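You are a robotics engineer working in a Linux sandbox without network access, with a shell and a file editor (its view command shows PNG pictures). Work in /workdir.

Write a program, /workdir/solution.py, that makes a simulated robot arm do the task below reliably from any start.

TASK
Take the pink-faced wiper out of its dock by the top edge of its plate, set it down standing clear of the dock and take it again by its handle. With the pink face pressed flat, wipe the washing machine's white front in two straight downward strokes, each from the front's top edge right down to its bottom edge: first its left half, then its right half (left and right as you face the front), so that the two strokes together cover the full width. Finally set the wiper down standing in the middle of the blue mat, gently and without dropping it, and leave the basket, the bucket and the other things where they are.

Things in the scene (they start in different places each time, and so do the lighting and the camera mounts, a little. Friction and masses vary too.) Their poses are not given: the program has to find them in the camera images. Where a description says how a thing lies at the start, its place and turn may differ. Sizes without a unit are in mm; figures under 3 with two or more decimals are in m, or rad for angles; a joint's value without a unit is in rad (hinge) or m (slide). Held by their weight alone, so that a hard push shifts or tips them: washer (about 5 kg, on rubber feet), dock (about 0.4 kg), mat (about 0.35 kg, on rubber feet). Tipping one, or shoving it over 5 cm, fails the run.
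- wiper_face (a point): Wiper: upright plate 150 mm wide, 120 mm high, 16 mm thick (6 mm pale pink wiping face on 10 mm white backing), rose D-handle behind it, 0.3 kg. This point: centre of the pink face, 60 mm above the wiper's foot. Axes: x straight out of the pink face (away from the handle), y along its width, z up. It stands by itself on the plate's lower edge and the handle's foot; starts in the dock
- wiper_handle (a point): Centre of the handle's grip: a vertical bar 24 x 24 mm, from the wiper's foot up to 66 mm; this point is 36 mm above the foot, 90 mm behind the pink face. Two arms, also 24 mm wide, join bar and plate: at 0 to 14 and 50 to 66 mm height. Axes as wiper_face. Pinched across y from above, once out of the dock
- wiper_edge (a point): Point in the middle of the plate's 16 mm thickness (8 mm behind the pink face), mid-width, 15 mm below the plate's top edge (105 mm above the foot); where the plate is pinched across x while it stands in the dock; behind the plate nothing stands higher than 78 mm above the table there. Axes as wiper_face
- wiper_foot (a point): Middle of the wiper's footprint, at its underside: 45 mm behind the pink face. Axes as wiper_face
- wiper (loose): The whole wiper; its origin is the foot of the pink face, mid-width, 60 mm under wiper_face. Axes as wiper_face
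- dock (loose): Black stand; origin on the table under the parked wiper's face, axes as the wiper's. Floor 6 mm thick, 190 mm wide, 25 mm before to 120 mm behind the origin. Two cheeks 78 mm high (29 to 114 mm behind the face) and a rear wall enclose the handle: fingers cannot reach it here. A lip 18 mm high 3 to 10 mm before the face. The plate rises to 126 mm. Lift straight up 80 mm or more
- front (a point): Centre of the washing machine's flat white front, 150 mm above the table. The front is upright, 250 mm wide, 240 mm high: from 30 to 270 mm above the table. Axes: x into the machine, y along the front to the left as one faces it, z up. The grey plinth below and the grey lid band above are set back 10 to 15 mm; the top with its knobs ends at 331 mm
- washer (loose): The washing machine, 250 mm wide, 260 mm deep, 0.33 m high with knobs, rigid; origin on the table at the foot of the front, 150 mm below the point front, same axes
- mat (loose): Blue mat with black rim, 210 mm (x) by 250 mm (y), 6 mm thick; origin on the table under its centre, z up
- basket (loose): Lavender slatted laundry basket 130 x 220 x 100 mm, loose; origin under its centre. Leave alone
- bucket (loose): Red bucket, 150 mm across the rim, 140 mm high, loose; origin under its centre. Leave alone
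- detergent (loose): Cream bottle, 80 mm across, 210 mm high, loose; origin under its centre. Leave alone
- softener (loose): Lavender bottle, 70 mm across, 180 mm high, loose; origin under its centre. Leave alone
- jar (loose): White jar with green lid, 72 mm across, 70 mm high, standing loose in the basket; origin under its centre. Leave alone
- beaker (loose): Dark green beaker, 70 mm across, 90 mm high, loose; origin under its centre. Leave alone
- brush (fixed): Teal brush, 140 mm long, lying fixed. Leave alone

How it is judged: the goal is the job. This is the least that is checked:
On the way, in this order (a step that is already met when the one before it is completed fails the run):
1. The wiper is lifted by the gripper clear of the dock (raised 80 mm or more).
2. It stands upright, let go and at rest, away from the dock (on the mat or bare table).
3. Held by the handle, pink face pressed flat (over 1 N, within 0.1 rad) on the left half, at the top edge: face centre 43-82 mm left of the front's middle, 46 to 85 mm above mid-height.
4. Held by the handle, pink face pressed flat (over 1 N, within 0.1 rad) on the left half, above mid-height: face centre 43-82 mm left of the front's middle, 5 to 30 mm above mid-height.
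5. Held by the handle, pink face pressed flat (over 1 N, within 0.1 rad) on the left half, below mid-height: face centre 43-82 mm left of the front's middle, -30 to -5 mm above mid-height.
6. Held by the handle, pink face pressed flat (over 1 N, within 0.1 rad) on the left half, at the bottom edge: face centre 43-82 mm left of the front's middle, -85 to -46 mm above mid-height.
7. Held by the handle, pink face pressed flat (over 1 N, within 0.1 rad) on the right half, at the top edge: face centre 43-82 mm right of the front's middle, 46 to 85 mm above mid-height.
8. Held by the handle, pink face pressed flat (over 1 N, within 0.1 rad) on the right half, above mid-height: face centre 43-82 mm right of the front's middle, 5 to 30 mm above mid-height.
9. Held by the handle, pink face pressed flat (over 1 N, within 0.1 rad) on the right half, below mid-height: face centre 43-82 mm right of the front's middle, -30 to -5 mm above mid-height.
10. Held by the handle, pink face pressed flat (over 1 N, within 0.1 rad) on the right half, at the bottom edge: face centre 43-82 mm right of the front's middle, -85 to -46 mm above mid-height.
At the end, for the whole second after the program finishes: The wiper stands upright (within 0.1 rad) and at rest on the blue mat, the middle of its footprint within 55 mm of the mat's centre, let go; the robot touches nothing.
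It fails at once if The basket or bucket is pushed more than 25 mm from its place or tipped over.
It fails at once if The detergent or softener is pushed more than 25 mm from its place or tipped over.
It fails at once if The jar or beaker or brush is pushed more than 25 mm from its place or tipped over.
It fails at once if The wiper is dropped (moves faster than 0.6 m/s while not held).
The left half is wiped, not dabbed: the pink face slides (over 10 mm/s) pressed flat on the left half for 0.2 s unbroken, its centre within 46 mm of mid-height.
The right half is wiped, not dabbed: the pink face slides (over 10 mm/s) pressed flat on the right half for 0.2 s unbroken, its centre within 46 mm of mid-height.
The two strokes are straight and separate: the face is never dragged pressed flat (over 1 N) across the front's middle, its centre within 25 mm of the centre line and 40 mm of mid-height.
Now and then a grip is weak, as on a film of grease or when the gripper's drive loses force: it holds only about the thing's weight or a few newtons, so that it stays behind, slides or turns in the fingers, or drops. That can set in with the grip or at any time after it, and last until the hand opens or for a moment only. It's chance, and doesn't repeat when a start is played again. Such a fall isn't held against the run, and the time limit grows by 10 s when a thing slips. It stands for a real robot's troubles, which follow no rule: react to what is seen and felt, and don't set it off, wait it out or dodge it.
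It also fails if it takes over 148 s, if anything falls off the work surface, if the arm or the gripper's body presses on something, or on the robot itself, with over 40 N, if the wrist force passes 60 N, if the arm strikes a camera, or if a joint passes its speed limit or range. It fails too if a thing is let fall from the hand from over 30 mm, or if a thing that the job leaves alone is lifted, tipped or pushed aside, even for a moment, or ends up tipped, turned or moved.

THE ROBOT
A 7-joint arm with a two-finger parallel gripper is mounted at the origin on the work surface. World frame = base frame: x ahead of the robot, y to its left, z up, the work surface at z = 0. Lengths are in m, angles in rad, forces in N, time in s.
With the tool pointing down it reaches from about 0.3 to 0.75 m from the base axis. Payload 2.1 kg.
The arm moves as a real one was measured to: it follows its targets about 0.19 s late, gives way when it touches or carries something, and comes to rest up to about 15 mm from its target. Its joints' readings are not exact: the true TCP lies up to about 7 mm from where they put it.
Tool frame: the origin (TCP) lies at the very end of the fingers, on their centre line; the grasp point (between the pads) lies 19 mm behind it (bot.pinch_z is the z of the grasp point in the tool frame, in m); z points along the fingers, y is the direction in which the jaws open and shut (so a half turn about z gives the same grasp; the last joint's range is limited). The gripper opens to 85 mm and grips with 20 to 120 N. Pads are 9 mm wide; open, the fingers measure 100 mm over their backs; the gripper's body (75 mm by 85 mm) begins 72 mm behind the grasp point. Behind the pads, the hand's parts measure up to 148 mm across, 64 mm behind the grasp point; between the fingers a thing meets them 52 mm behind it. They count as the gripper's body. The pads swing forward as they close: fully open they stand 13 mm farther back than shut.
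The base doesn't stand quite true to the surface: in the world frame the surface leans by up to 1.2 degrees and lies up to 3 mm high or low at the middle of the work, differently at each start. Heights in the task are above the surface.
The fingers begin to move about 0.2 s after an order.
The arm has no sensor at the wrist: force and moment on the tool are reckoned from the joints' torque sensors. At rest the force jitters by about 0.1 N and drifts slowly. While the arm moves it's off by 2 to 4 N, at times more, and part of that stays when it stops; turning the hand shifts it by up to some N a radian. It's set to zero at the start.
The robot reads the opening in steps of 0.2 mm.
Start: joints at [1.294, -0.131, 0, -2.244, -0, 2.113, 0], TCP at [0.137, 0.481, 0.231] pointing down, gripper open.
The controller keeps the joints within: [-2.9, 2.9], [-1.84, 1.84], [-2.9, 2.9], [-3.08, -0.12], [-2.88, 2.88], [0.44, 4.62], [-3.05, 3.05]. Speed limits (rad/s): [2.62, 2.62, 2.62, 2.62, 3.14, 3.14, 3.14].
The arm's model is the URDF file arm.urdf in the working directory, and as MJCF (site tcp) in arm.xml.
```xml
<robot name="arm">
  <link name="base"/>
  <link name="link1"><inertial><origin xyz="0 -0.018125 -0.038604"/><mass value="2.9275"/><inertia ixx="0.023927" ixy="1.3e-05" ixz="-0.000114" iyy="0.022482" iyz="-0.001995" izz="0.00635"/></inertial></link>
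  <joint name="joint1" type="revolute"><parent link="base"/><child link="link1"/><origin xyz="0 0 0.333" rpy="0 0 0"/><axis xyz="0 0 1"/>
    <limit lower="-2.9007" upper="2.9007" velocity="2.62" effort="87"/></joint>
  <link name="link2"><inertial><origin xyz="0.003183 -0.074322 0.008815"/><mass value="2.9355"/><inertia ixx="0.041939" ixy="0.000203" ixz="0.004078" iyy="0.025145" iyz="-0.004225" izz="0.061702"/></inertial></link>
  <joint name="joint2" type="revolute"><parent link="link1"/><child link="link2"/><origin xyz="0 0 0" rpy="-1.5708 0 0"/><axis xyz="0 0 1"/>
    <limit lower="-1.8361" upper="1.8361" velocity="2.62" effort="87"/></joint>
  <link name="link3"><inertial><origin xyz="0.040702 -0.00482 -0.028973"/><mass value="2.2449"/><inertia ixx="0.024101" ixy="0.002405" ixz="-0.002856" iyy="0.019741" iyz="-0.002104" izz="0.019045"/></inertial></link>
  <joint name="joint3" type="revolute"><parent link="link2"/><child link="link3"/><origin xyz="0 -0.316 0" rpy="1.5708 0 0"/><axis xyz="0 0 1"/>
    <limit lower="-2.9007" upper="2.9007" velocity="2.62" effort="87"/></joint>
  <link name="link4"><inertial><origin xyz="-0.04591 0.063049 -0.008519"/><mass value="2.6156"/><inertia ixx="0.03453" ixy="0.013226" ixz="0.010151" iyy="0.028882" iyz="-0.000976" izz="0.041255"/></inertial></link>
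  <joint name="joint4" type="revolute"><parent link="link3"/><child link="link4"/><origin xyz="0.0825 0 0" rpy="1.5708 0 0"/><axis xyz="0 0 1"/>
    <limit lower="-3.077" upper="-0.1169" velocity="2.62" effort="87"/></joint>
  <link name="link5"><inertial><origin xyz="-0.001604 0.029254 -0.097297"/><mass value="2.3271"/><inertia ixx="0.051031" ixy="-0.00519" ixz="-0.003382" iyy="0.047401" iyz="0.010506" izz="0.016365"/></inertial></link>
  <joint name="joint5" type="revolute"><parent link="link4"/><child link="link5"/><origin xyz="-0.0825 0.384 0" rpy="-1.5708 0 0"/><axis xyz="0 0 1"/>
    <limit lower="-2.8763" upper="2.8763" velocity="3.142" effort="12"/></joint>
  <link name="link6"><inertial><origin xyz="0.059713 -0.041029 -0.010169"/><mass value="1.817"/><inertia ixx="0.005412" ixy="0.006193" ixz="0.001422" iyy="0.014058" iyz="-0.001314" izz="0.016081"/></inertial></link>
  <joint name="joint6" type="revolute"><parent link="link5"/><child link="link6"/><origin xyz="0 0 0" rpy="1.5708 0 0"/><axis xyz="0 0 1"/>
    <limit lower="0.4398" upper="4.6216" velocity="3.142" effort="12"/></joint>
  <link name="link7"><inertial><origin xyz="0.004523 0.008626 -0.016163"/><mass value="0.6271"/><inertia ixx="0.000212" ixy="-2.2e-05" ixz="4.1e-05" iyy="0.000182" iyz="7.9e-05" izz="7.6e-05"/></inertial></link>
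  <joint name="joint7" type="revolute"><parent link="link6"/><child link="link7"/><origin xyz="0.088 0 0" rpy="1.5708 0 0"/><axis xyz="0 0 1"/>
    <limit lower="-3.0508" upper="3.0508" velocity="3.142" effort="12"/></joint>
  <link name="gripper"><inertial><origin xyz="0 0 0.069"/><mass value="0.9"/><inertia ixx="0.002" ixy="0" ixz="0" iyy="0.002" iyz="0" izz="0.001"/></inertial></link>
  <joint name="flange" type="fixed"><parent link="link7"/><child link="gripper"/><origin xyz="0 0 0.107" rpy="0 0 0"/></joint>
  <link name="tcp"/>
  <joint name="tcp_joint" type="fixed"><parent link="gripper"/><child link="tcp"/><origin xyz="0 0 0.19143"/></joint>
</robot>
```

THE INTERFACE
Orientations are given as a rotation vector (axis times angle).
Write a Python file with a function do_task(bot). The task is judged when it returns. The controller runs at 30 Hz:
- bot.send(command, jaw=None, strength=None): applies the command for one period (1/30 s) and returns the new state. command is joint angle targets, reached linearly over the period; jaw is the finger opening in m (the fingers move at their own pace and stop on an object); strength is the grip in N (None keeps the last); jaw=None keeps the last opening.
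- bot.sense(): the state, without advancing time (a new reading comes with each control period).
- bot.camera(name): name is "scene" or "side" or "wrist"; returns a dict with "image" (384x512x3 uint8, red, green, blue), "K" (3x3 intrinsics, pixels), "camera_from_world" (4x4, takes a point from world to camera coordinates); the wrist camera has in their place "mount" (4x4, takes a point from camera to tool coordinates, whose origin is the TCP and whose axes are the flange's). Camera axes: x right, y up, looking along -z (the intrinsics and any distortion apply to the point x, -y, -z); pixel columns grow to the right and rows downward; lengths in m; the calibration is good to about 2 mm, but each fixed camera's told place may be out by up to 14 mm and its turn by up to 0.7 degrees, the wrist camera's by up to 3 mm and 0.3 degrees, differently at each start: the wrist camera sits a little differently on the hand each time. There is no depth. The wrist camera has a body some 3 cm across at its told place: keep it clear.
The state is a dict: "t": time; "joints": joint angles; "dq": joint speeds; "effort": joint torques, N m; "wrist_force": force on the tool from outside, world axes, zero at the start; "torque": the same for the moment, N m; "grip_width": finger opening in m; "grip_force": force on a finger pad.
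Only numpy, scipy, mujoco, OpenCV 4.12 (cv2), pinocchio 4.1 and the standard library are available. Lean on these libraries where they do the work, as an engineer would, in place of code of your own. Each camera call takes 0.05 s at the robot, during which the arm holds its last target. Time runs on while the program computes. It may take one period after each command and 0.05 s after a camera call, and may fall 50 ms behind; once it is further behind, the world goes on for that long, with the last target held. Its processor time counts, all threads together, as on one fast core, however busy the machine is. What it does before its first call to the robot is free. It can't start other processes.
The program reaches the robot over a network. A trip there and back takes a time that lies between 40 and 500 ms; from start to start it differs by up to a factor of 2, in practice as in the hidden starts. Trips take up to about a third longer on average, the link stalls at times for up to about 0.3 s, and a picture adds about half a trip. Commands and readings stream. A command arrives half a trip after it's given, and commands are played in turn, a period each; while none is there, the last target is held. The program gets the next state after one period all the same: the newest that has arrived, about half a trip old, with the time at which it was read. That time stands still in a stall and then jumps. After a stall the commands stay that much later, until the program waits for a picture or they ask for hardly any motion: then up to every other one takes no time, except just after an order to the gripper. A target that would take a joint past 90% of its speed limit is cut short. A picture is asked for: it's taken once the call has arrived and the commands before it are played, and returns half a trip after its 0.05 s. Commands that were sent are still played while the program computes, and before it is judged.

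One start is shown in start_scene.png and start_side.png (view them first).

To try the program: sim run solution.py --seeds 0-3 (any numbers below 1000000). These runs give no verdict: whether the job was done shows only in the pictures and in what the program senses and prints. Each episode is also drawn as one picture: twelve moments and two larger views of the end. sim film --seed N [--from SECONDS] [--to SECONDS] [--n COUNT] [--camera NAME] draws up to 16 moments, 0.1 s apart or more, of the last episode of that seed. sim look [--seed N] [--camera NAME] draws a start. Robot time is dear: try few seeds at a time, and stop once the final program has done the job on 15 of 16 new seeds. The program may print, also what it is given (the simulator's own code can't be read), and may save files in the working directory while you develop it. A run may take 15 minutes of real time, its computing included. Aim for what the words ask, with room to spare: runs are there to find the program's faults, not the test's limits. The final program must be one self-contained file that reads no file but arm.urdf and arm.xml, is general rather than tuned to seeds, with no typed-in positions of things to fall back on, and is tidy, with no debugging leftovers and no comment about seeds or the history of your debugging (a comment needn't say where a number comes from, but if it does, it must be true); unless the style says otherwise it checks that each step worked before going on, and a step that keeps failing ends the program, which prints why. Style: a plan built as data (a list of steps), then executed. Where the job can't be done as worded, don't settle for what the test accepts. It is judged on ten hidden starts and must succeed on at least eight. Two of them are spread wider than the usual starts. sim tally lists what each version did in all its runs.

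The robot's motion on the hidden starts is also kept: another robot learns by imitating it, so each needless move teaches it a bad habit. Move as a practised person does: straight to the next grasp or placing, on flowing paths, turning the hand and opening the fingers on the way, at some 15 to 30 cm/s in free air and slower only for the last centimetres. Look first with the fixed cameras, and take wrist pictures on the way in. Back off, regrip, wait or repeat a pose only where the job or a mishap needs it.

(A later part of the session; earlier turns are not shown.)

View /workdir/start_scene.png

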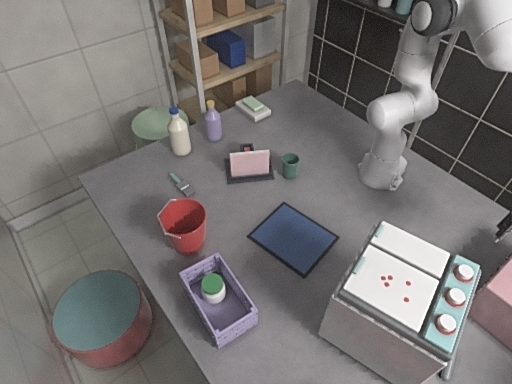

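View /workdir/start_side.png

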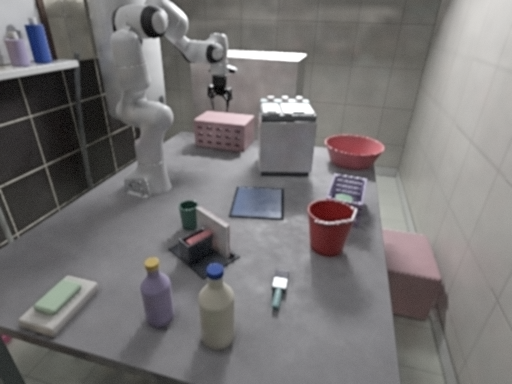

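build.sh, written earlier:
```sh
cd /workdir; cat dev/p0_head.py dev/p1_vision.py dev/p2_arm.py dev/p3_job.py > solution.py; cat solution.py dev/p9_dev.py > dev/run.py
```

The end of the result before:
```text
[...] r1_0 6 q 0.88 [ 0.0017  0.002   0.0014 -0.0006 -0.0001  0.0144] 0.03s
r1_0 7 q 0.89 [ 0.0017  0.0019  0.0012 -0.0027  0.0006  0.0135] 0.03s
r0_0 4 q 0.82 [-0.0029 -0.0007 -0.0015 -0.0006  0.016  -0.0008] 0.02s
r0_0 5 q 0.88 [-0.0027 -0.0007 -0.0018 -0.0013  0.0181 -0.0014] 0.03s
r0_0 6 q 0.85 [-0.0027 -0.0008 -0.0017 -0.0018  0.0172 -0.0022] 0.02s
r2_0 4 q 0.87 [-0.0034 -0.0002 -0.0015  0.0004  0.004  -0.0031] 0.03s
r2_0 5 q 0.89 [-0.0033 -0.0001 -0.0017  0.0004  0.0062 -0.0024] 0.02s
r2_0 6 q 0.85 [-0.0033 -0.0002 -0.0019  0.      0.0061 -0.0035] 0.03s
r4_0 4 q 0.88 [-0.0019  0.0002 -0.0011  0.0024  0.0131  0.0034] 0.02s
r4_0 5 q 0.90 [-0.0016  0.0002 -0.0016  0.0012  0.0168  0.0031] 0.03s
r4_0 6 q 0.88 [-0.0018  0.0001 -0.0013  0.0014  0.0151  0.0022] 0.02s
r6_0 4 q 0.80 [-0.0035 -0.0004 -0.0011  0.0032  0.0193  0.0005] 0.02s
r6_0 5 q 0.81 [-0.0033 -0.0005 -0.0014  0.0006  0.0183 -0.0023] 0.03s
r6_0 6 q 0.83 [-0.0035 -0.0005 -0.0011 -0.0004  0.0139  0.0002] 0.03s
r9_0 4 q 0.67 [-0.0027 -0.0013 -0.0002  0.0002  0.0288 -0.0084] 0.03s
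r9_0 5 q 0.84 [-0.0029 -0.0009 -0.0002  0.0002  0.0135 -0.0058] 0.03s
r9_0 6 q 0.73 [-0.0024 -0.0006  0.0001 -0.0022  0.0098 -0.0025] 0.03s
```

```bash
cd /workdir && cat > dev/fault.sh <<'E'
# usage: fault.sh SEED 'FAULT LIST'
cd /workdir; sh dev/build.sh; cp dev/run.py dev/fault.py; echo "FAULTS += $2" >> dev/fault.py
sim run dev/fault.py --seeds $1; n=$(ls data | grep -c "^f${1}_"); mv data/last.pkl data/f${1}_$n.pkl; echo saved f${1}_$n
E
sh dev/fault.sh 2 '[("lift it out and over the mat",1,1,0.018,22),("line up with the left half",1,1,0.026,18),("line up with the left half",2,45,0.026,15)]'
```

```text
seed 2: ran (110.55 s, 28.69 s of it while the program computed)
  peaks (forces smoothed over 0.04 s; joint_speed as a share of its limit): {'wrist_N': 13.08, 'joint_speed': 0.48}
  printed:
    0.0 washer [0.3943 0.2655 1.4986] mat [ 0.4333 -0.0379  2.9249] dock [ 0.6044 -0.2612  0.7756] clutter 5
    6.9   wiper q=0.88 [ 0.0005 -0.0002 -0.001  -0.0008 -0.0025 -0.0016]
    8.9 FAULT ('lift it out and over the mat', 1, 1, 0.018, 22)
    10.6 s: could not lift it out and over the mat: the wiper slipped out of the fingers
    10.6 > free the hand
    12.3 > find the wiper
    14.6   search q=0.89 (array([ 0.6119, -0.266 ,  0.0001]), 'up', array([ 0.007 , -0.0059,  1.    ]))
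    14.6 > stand the wiper up
    17.2   wiper q=0.91 [ 0.0002 -0.0002  0.0015  0.0077 -0.0031 -0.0004]
    22.7   in hand q=0.91 [ 0.0005 -0.0004  0.0016 -0.0022 -0.0031  0.0044]
    24.3   down [ 0.0012  0.0002 -0.0016  0.0003 -0.0015  0.0011] [-2.3182  2.7816  8.5525]
    27.9   wiper q=0.91 [-0.0002 -0.0022  0.      0.0025 -0.0003  0.0019]
    29.8 FAULT ('line up with the left half', 1, 1, 0.026, 18)
    32.7   in hand q=0.72 [ 0.0088 -0.0012  0.0074  0.0133  1.1535  0.0247]
    32.7 s: could not line up with the left half: the wiper moved in the fingers
    32.7 > free the hand
    33.9   in hand q=0.71 [-0.0006  0.0002  0.0001  0.0049  0.0063  0.0004]
    40.1   in hand q=0.70 [-0.0014  0.0005 -0.0037  0.0052 -0.0523 -0.0037]
    41.5   down [ 0.0033  0.0034  0.0118  0.0001 -0.0037 -0.0011] [-1.1129  0.7096 11.3057]
    42.0 > find the wiper
    44.3   search q=0.94 (array([ 0.4359, -0.1274,  0.0084]), 'up', array([-0.9999, -0.0066, -0.0091]))
    44.3 > stand the wiper up
    49.4   wiper q=0.96 [-0.0009  0.0004 -0.0026  0.018  -0.0015  0.008 ]
    54.7   in hand q=0.76 [ 0.0004 -0.0004  0.0007 -0.0007 -0.0006  0.0035]
    56.4   down [ 0.0021  0.0013 -0.0007  0.0007 -0.0012  0.0007] [-4.6194  2.2084  9.2782]
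    59.1   wiper q=0.85 [ 0.0014 -0.0004  0.0004  0.0036  0.001   0.0036]
    62.4 FAULT ('line up with the left half', 2, 45, 0.026, 15)
    63.8 s: could not line up with the left half: the wiper slipped out of the fingers
    63.8 > free the hand
    64.2 > find the wiper
    66.4   search q=0.88 (array([0.1579, 0.0809, 0.0702]), 'up', array([0.5974, 0.8019, 0.0096]))
    66.4 > stand the wiper up
    73.2   wiper q=0.69 [-0.0043 -0.0015 -0.006  -0.004  -0.0082  0.0191]
    78.7   in hand q=0.80 [ 0.0027 -0.0013 -0.0011 -0.0028 -0.0295 -0.0023]
    80.5   down [ 0.0023  0.0008 -0.0039  0.003  -0.0034  0.0019] [-2.886  -0.1705  4.5241]
    84.0   wiper q=0.34 [ 0.0214 -0.0169 -0.0156 -0.0065 -0.006  -0.0142]
    84.0 s: could not take it by its handle: the wiper is not where it should be
    84.0 > free the hand
    84.0 > find the wiper
    86.3   search q=0.93 (array([ 0.4579, -0.0573,  0.1173]), 'up', array([ 0.5335,  0.0106, -0.8457]))
    86.3 > stand the wiper up
    86.3 s: could not stand the wiper up: the wiper lies where the hand cannot take it
    86.3 > free the hand
    86.3 > find the wiper
    91.2   search q=0.95 (array([ 0.458 , -0.0575,  0.1169]), 'up', array([ 0.5342,  0.0108, -0.8453]))
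    91.2 > stand the wiper up
    91.2 s: could not stand the wiper up: the wiper lies where the hand cannot take it
    91.2 > free the hand
    91.2 > find the wiper
    98.5   search q=0.94 (array([ 0.4581, -0.0575,  0.1169]), 'up', array([ 0.5344,  0.0108, -0.8452]))
    98.5 > stand the wiper up
    98.5 s: could not stand the wiper up: the wiper lies where the hand cannot take it
    98.5 > free the hand
    98.5 > find the wiper
    104.5   search q=0.94 (array([ 0.4581, -0.0575,  0.1169]), 'up', array([ 0.5343,  0.0109, -0.8453]))
    104.5 > stand the wiper up
    104.5 s: could not stand the wiper up: the wiper lies where the hand cannot take it
    Stopped after 4 tries.
seed 2 drawn, picture: /workdir/pics/film_23_2.png
1 run
saved f2_0
```

View /workdir/pics/film_23_2.png

```bash
cd /workdir && python3 dev/show.py f2_0; sim film --seed 2 --from 72 --to 85 --n 16 --camera side; sim tally | tail -3
```

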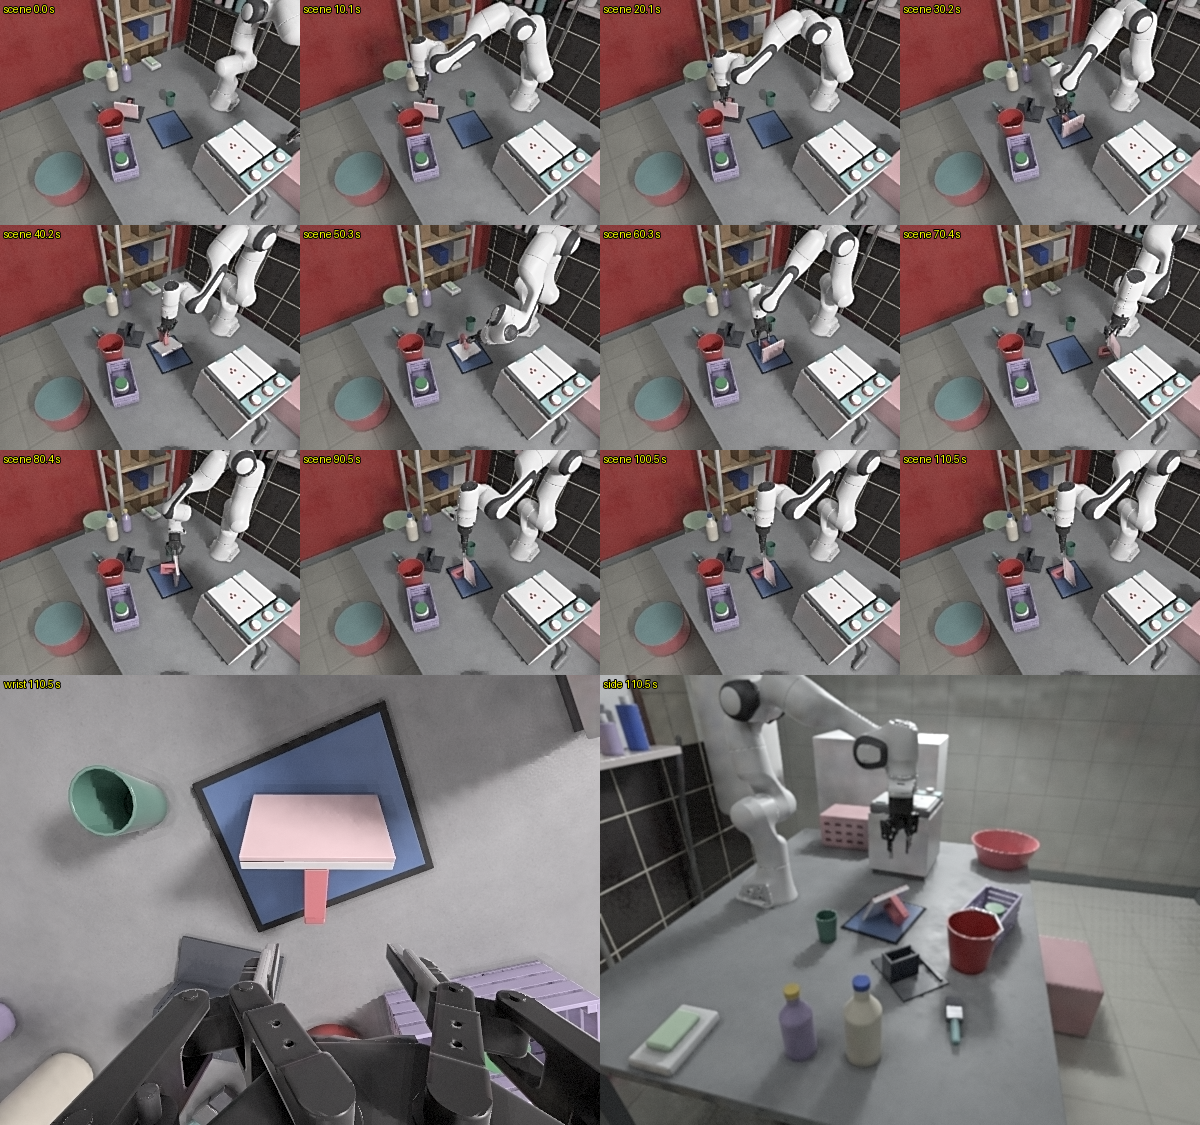

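```text
picture: /workdir/pics/part_2_2.png
version 6, dev/run.py: 3 runs, on seeds 1,5,9; peak wrist force 11 N, highest fall 0 mm, largest shift of a thing to be left alone 0 mm
version 7, dev/fault.py: 1 runs, on seeds 2; peak wrist force 13 N, highest fall 102 mm, largest shift of a thing to be left alone 0 mm
The program as it stands hasn't run.
```

View /workdir/pics/part_2_2.png

View /workdir/pics/z2.png

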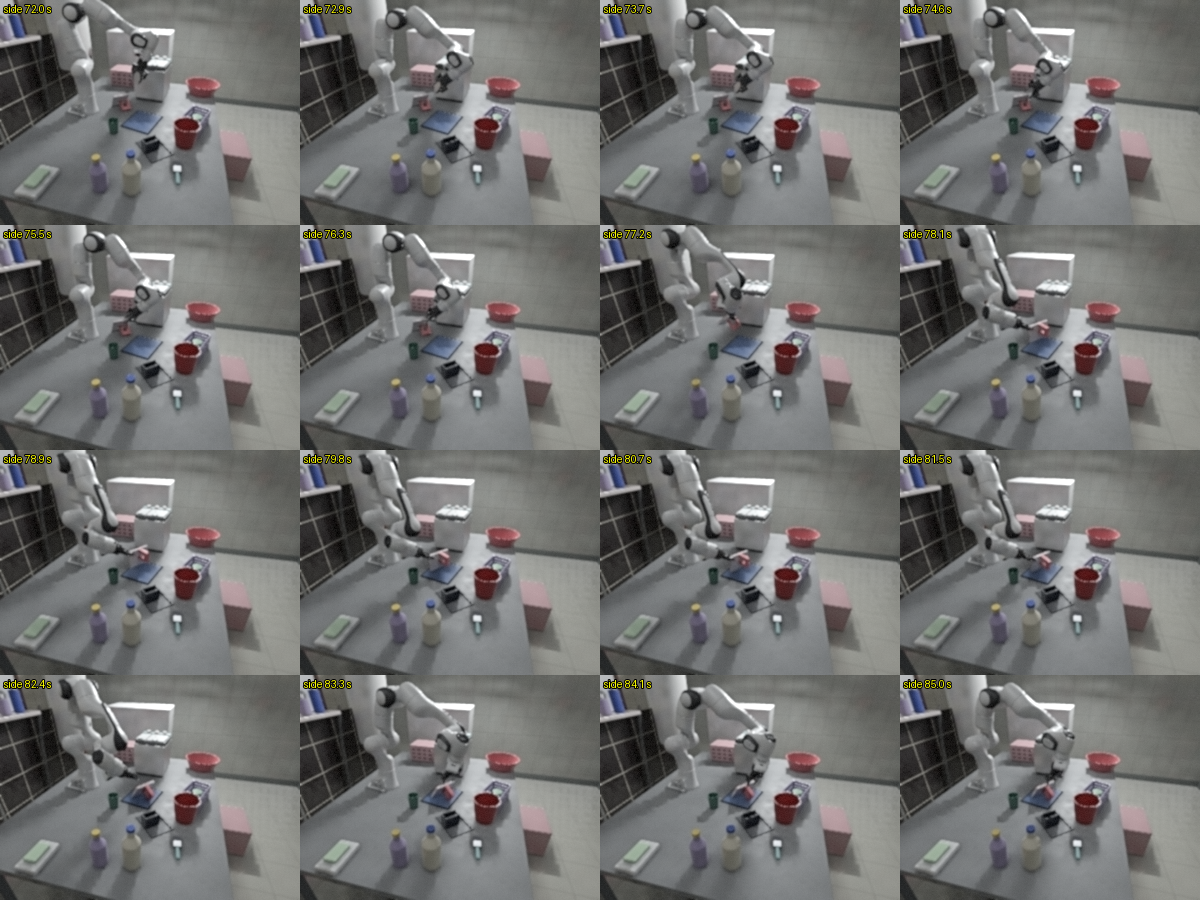

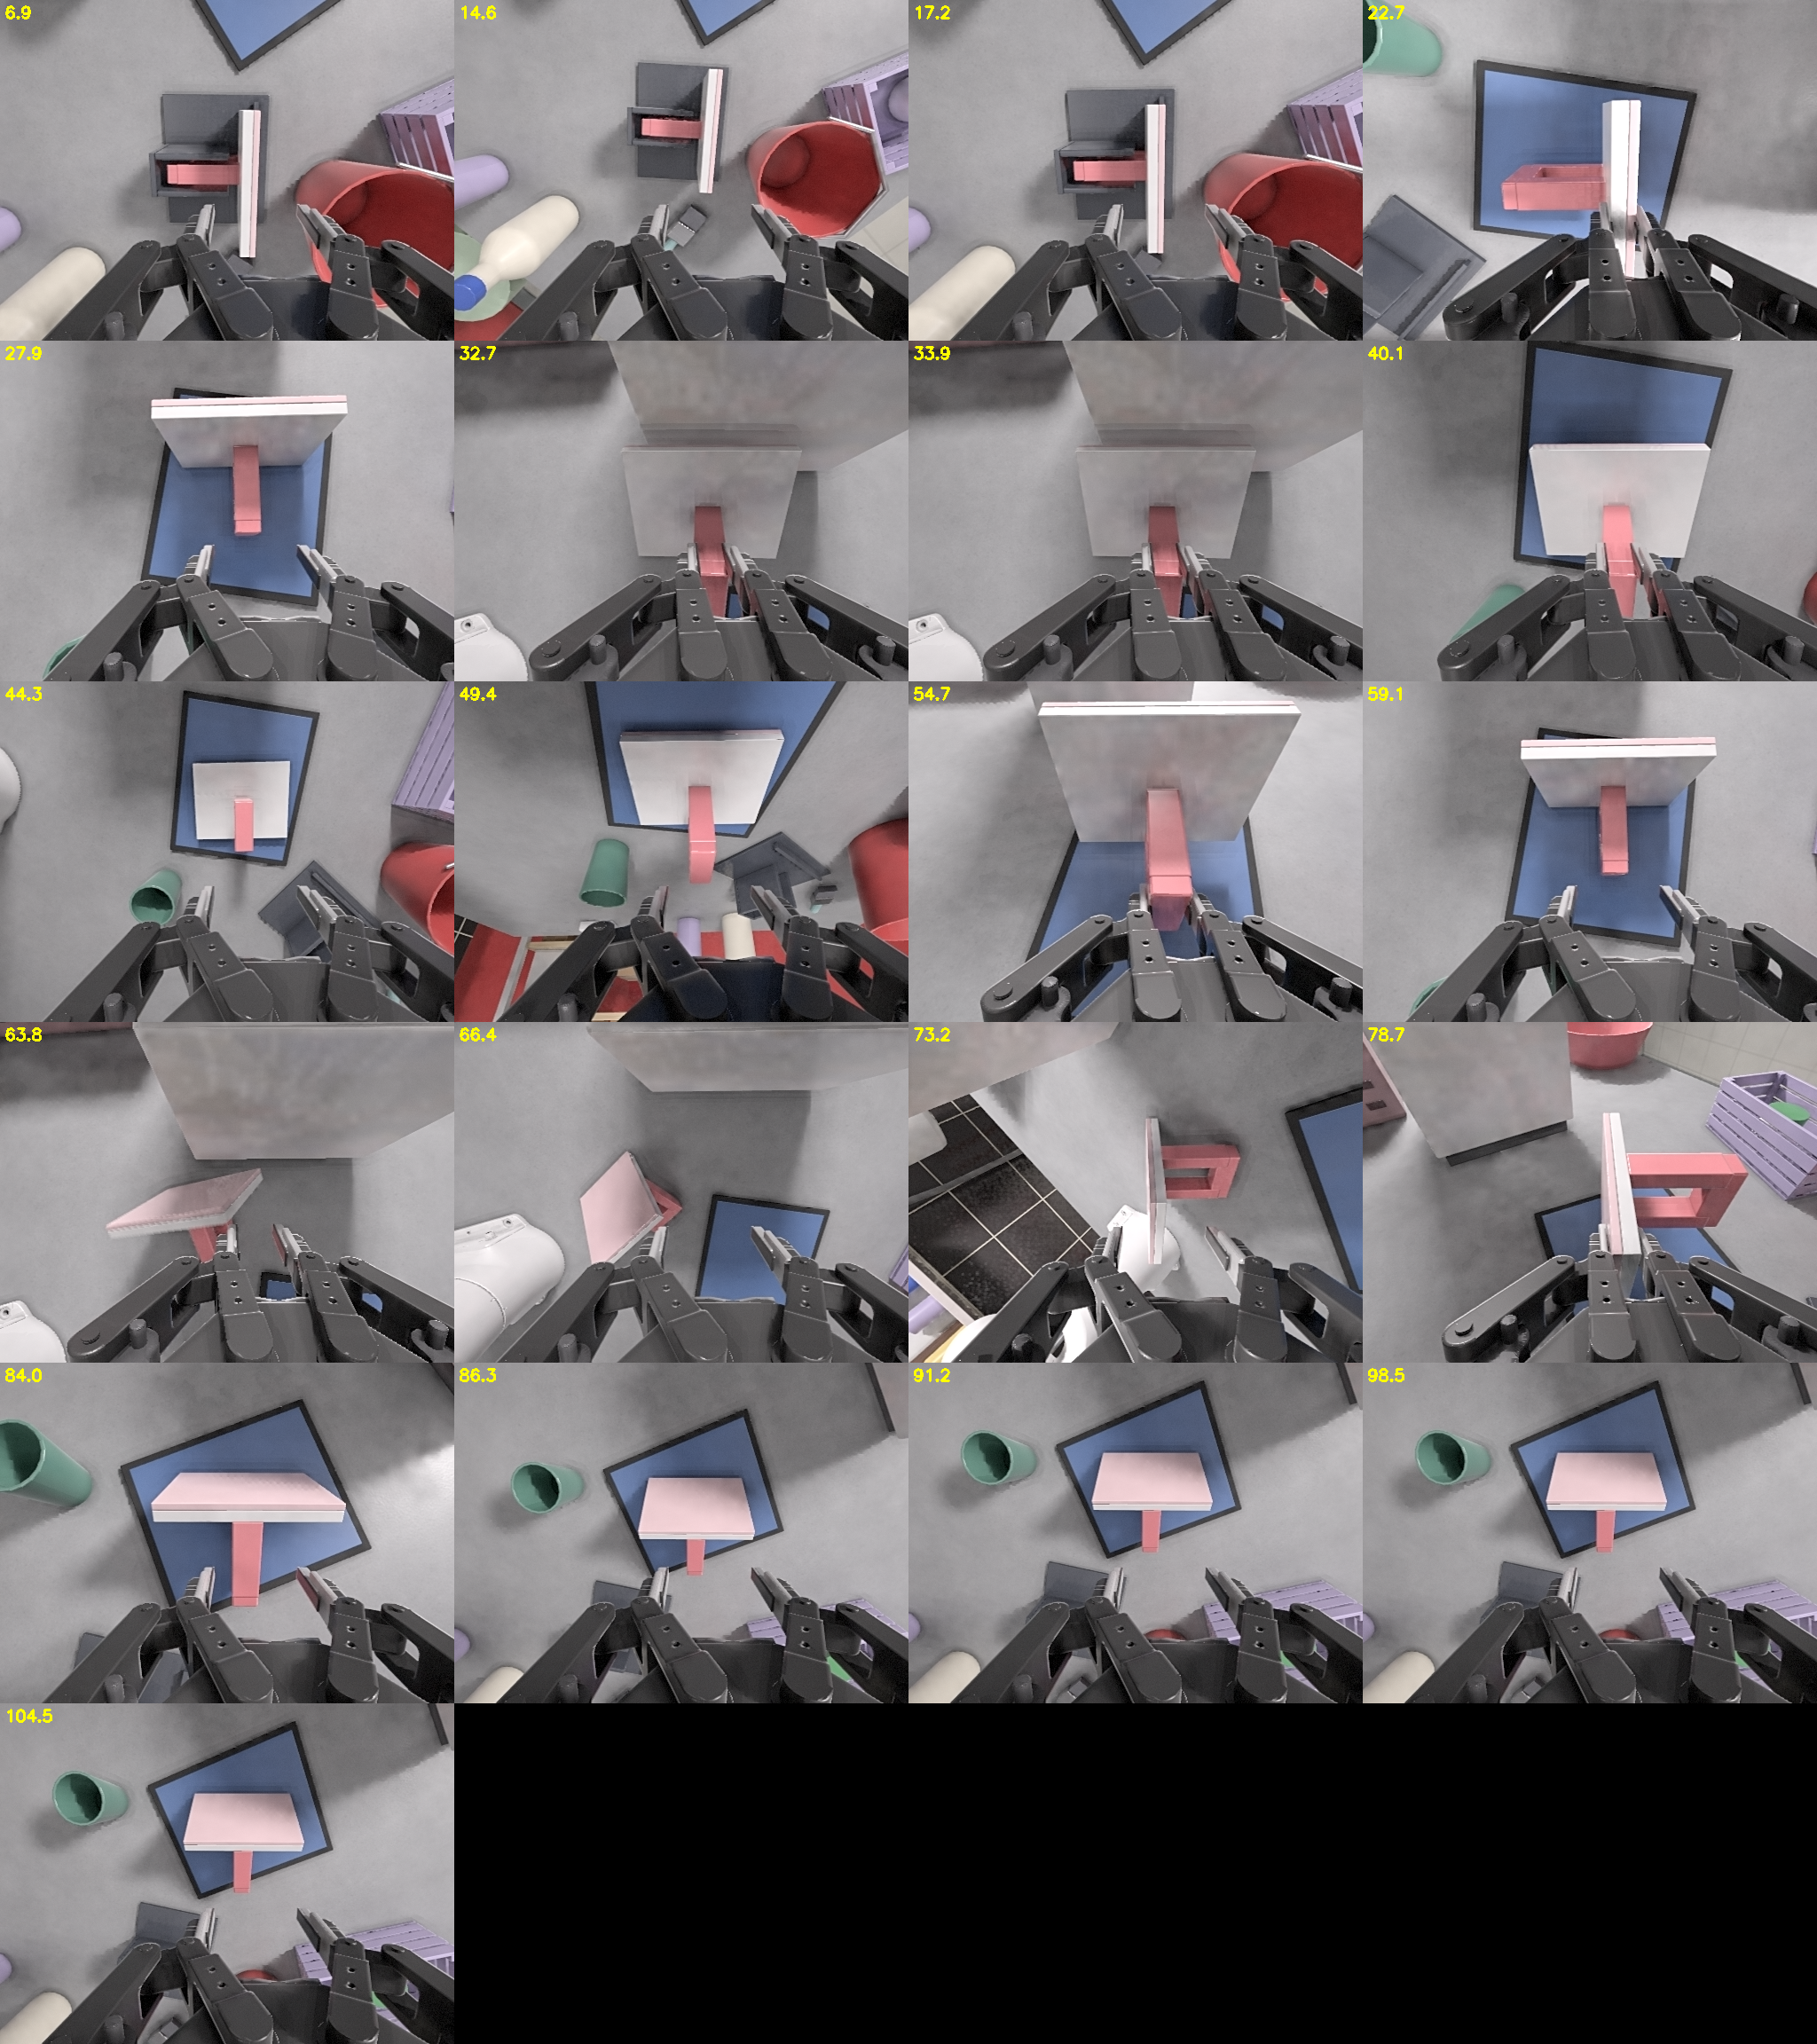

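```bash
cd /workdir && cat > dev/t9.py <<'E'
from lib import *
L=load(sys.argv[1]); want=[int(a) for a in sys.argv[2:]]; ims=[]
last={}
for name,i,r in L['notes']: last[i]=(name,r)
for i in want:
    name,r=last[i]; v=view(L['pics'][i]); hand={hand_outline(L['pics'][i][2]['grip_width']):v.tool}
    T=v.tool@r[1] if name=='wiper_in_hand' else r[1]; print(i,name,r[0],L['pics'][i][2]['t'])
    ims.append(draw(v,seen_from(v.pose,{**hand,WIPER:T}),2,(0,0,512,384),24))
grid(ims,2)
E
python3 dev/t9.py f2_0 15 16 17 9
```

View /workdir/pics/z.png

```text
15 search_wiper 0.875 66.4083
16 refine_wiper 0.6944444444444444 73.25
17 wiper_in_hand 0.8 78.7083
9 wiper_in_hand 0.6984126984126984 40.15
```

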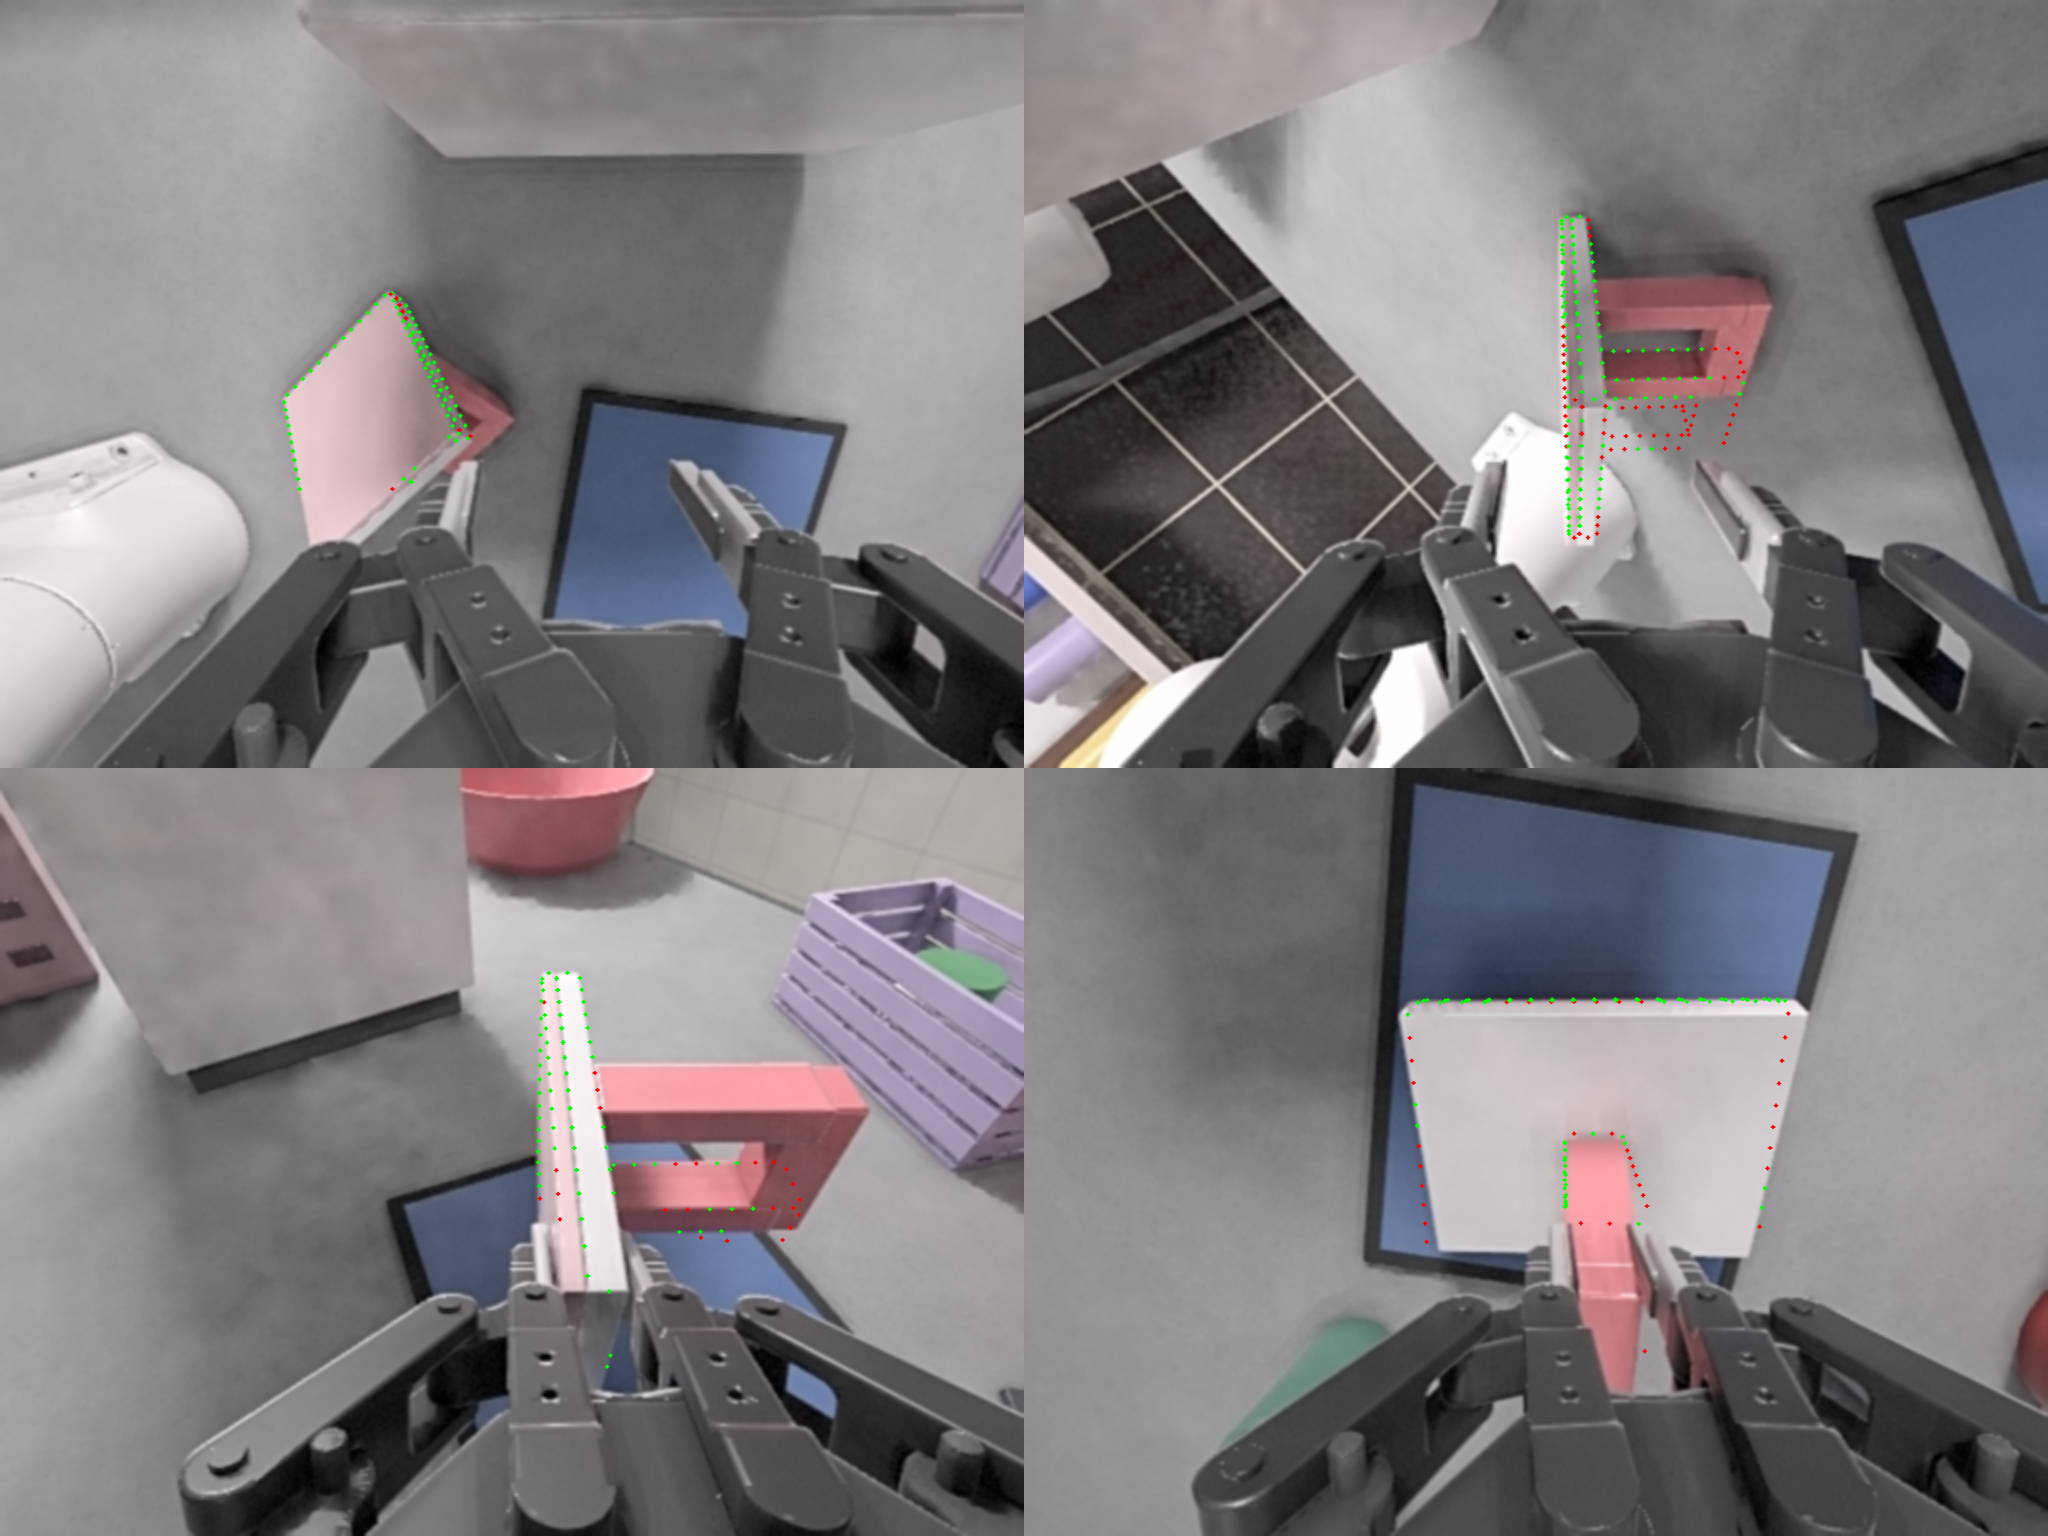

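```bash
cd /workdir && python3 - <<'E'
def sub(p, pairs):
    s=open(p).read()
    for a,b in pairs:
        assert s.count(a)==1,(p,a,s.count(a))
        s=s.replace(a,b)
    open(p,'w').write(s)
sub('dev/p0_head.py',[("from collections import Counter, deque, namedtuple\n","from collections import Counter, deque, namedtuple\nfrom functools import cached_property\n")])
sub('dev/p1_vision.py',[
('''def search_wiper(cameras, others):''','''def right_way_up(view, camera, wiper, expected, others):
    """The plate looks the same upside down: let the handle's colour settle which way it is."""
    def support(T):
        placed = seen_from(camera, {**others, WIPER: T})
        local = apply(placed[WIPER], WIPER.skin[WIPER.skin[:, 3] == ROSE, :3])
        pixels = view.project(local)
        seen = view.contains(pixels, 2) & (cast(view.rays(pixels), placed)[0] > local[:, 2] - 7e-4)
        rose = sample(view.likeness(ROSE), pixels[None])[0]
        return (2 * rose - 1) @ seen - norm(difference(T, expected)[3:])

    return max(wiper, wiper @ pose(2 * FACE, np.pi * X), key=support)


def search_wiper(cameras, expected, others):'''),
('''    return max(results, key=lambda result: result[0], default=(0, None))
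''','''    quality, T = max(results, key=lambda result: result[0], default=(0, expected))
    return quality, right_way_up(*cameras[0], T, expected, others)
'''),
('''    parts = {HELD_WIPER: inverse(pads) @ view.tool @ in_hand}
    T = edge_vote''','''    seat = inverse(pads) @ view.tool @ in_hand
    parts = {HELD_WIPER if tilt(pads @ seat) < 0.3 else WIPER: seat}
    T = edge_vote'''),
("match = best_match([(view, camera)], parts, starts, others, 6, half, SLIP_MOVES)","match = best_match([(view, camera)], {WIPER: seat}, starts, others, 6, half, SLIP_MOVES)"),
("pads @ T @ parts[HELD_WIPER]","pads @ T @ seat"),
])
sub('dev/p2_arm.py',[
('''        self.loads.pop("contact", None)
''','''        self.loads.pop("contact", None)
        if self.speed > 0.01:
            self.hold(1.0, lambda: self.speed < 0.005)
''')])
sub('dev/p3_job.py',[
("(0.38, 0.65, 0.85, 1.05, 1.3, 1.57, 1.9, 2.2, 2.55)]","(0.38, 0.65, 0.85, 1.05, 1.3, 1.57, 2.0, 2.63, 3.1)]"),
("((0.101, 0.75), (0.101, 1.0), (0.080, 1.57))])","((0.101, 0.75), (0.101, 1.0), (0.080, 1.57), (0.019, 2.3))])"),
('"""Notice a lost or failing grip, and record','"""Notice a lost grip, and record'),
('''        quality, seen = refine_wiper(view, view.pose, self.wiper, NEAR_MOVES,
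                                     {**self.world.bodies(), **hand})
        if quality < 0.55:
            raise Failure("the wiper is not where it should be")
        self.wiper = seen
''','''        others = {**self.world.bodies(), **hand}
        quality, seen = refine_wiper(view, view.pose, self.wiper, NEAR_MOVES, others)
        if quality < 0.55:
            raise Failure("the wiper is not where it should be")
        self.wiper = right_way_up(view, view.pose, seen, seen, others)
        if self.wiper is not seen:
            raise Failure("the wiper is the other way up")
'''),
('''            return arm.speed < 0.005 and relief > (3.5 if height < 0.007 else 8)
''','''            stopped = arm.speed < 0.005 and relief > (3.5 if height < 0.007 else 8)
            return stopped or height < -0.012  # a weak grip slides on down the resting wiper
'''),
('''    def regrasp_table(self):
        """Places on the mat and the cost from each to a standing wiper with a free handle."""''',
'''    @cached_property
    def regrasps(self):
        """Places on the mat, and the cost from each, and from each rescue grip, to a wiper
        that stands with its handle free."""'''),
("def onward_places(self, in_hand, rests, table=None):","def onward_places(self, rests):"),
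("min(togo, 50) + room.cost(T @ inverse(in_hand))","min(togo, 50) + room.cost(T @ inverse(self.in_hand))"),
("for rest, T, togo in table or self.regrasp_table()[0]","for rest, T, togo in self.regrasps[0]"),
("self.onward_places(self.in_hand, [rest])","self.onward_places([rest])"),
("self.onward_places(self.in_hand, RESTS, table)","self.onward_places(RESTS)"),
('''            room, (table, onward) = Room(self.world), self.regrasp_table()
            costs = onward + [''','''            room = Room(self.world)
            costs = self.regrasps[1] + ['''),
('''        quality, seen = search_wiper([(view, view.pose)], {**self.world.bodies(), **hand})
''','''        things = self.world.bodies()
        quality, seen = search_wiper([(view, view.pose)], self.wiper, {**things, **hand})
'''),
("search_wiper(self.world.cameras(views), self.world.bodies())","search_wiper(self.world.cameras(views), self.wiper, things)"),
])
E
sh dev/build.sh; cat dev/t5.py
cat > dev/t10.py <<'E'
from lib import *
L=load('f2_0'); W=World({p[0]:view(p) for p in L['pics'][:2]})
for name,i,r in L['notes']:
    if name=='wiper_in_hand' or r[1] is None: continue
    if name=='refine_wiper' and any(n=='search_wiper' and j==i for n,j,_ in L['notes']): continue
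    v=view(L['pics'][i]); o={**W.bodies(),hand_outline(L['pics'][i][2]['grip_width']):v.tool}
    T=right_way_up(v,v.pose,r[1],r[1],o); tw=r[1]@pose(2*FACE,np.pi*X); T2=right_way_up(v,v.pose,tw,tw,o)
    print(i,name,'%.2f'%r[0],'kept' if T is r[1] else 'FLIP','twin->', 'kept' if T2 is tw else 'flip')
E
python3 dev/t10.py
```

```text
from lib import *
class FB:
    def sense(s): return dict(joints=np.array([1.294,-.131,0,-2.244,0,2.113,0]),t=0)
for s in range(12):
    d=load(f's{s}'); t=time.process_time(); j=Job(FB()); j.world=w=World({n:View(d[n]) for n in('scene','side')}); j.wiper=w[DOCK]@DOCK_SEAT; t1=time.process_time()
    room=Room(w); c=[room.cost(j.wiper@g.tool) for g in EDGE_GRIPS]; print(s,'%.2f'%(t1-t),w.x[:12],len(w.clutter),np.array(c))
    def go(goal,arrive=None):
        t=time.process_time(); legs,bl=Room(w,None if j.grip else j.wiper).route(j.arm,goal,j.in_hand,j.leave,arrive); p=Path(j.arm.goal,legs,bl)
        print('    %.2fs cpu %.2f'%(p.duration,time.process_time()-t),[tuple((T[:3,3]*1e3).round().astype(int).tolist()) for T,_ in legs]) if s in(4,9) else 0
        for u in np.arange(0,p.duration+.1,.1): j.arm.q=KIN.solve(p(u),j.arm.q,3)
        j.arm.goal=goal; j.leave=None
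    def at(T): j.arm.goal=T; j.arm.q=KIN.solve(T,j.arm.q,10)
    def carry(T): go(nudged(T,HOVER*Z)@inverse(j.in_hand)); j.wiper=T; at(T@inverse(j.in_hand)); print('    place',difference(T@pose(FOOT),w[MAT])[:2],'%.2f'%(heading(T)-heading(w[WASHER])),'%.2f'%room.cost(T@HANDLE_GRIP.tool))
    j.carry_to=carry
    g=EDGE_GRIPS[0]; go(j.wiper@g.tool@pose(-.09*Z)); at(j.wiper@g.tool); j.grip=g; j.in_hand=inverse(g.tool); j.leave=(nudged(j.arm.goal,.125*Z),.2)
    j.carry_to_mat(False); j.grip=j.in_hand=None; j.leave=(j.arm.goal@pose(-.05*Z),.16)
    g=HANDLE_GRIP; go(j.wiper@g.tool@pose(-.09*Z)); at(j.wiper@g.tool); j.grip=g; j.in_hand=inverse(g.tool); j.leave=(nudged(j.arm.goal,.03*Z),.2)
    for sd in (LEFT,RIGHT):
        side,STROKE_BOTTOM=j.stroke_on(sd)
        go(j.on_front(side,STROKE_TOP,STANDOFF),j.on_front(side,STROKE_TOP-.008,STANDOFF+.016)); at(j.on_front(side,STROKE_BOTTOM)); j.leave=(j.on_front(side,STROKE_BOTTOM+.006,.035),.16)
        print('    bottom gaps',side,room.gaps([placed_spheres(j.arm.goal,SHUT_HAND)])[0].min().round(3),room.gaps([forearm_spheres(j.arm.q)])[0].min().round(3),room.gaps([wiper_spheres(j.arm.goal@j.in_hand)])[0][2:].min().round(3))
    j.carry_to_mat(True)
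2 refine_wiper 0.88 FLIP twin-> kept
3 search_wiper 0.89 kept twin-> flip
4 refine_wiper 0.91 FLIP twin-> kept
6 refine_wiper 0.91 FLIP twin-> kept
10 search_wiper 0.94 kept twin-> flip
11 refine_wiper 0.96 kept twin-> flip
13 refine_wiper 0.85 kept twin-> kept
15 search_wiper 0.88 FLIP twin-> kept
16 refine_wiper 0.69 FLIP twin-> kept
18 refine_wiper 0.34 kept twin-> kept
19 search_wiper 0.93 kept twin-> flip
20 search_wiper 0.95 kept twin-> flip
21 search_wiper 0.94 kept twin-> flip
22 search_wiper 0.94 kept twin-> flip
```

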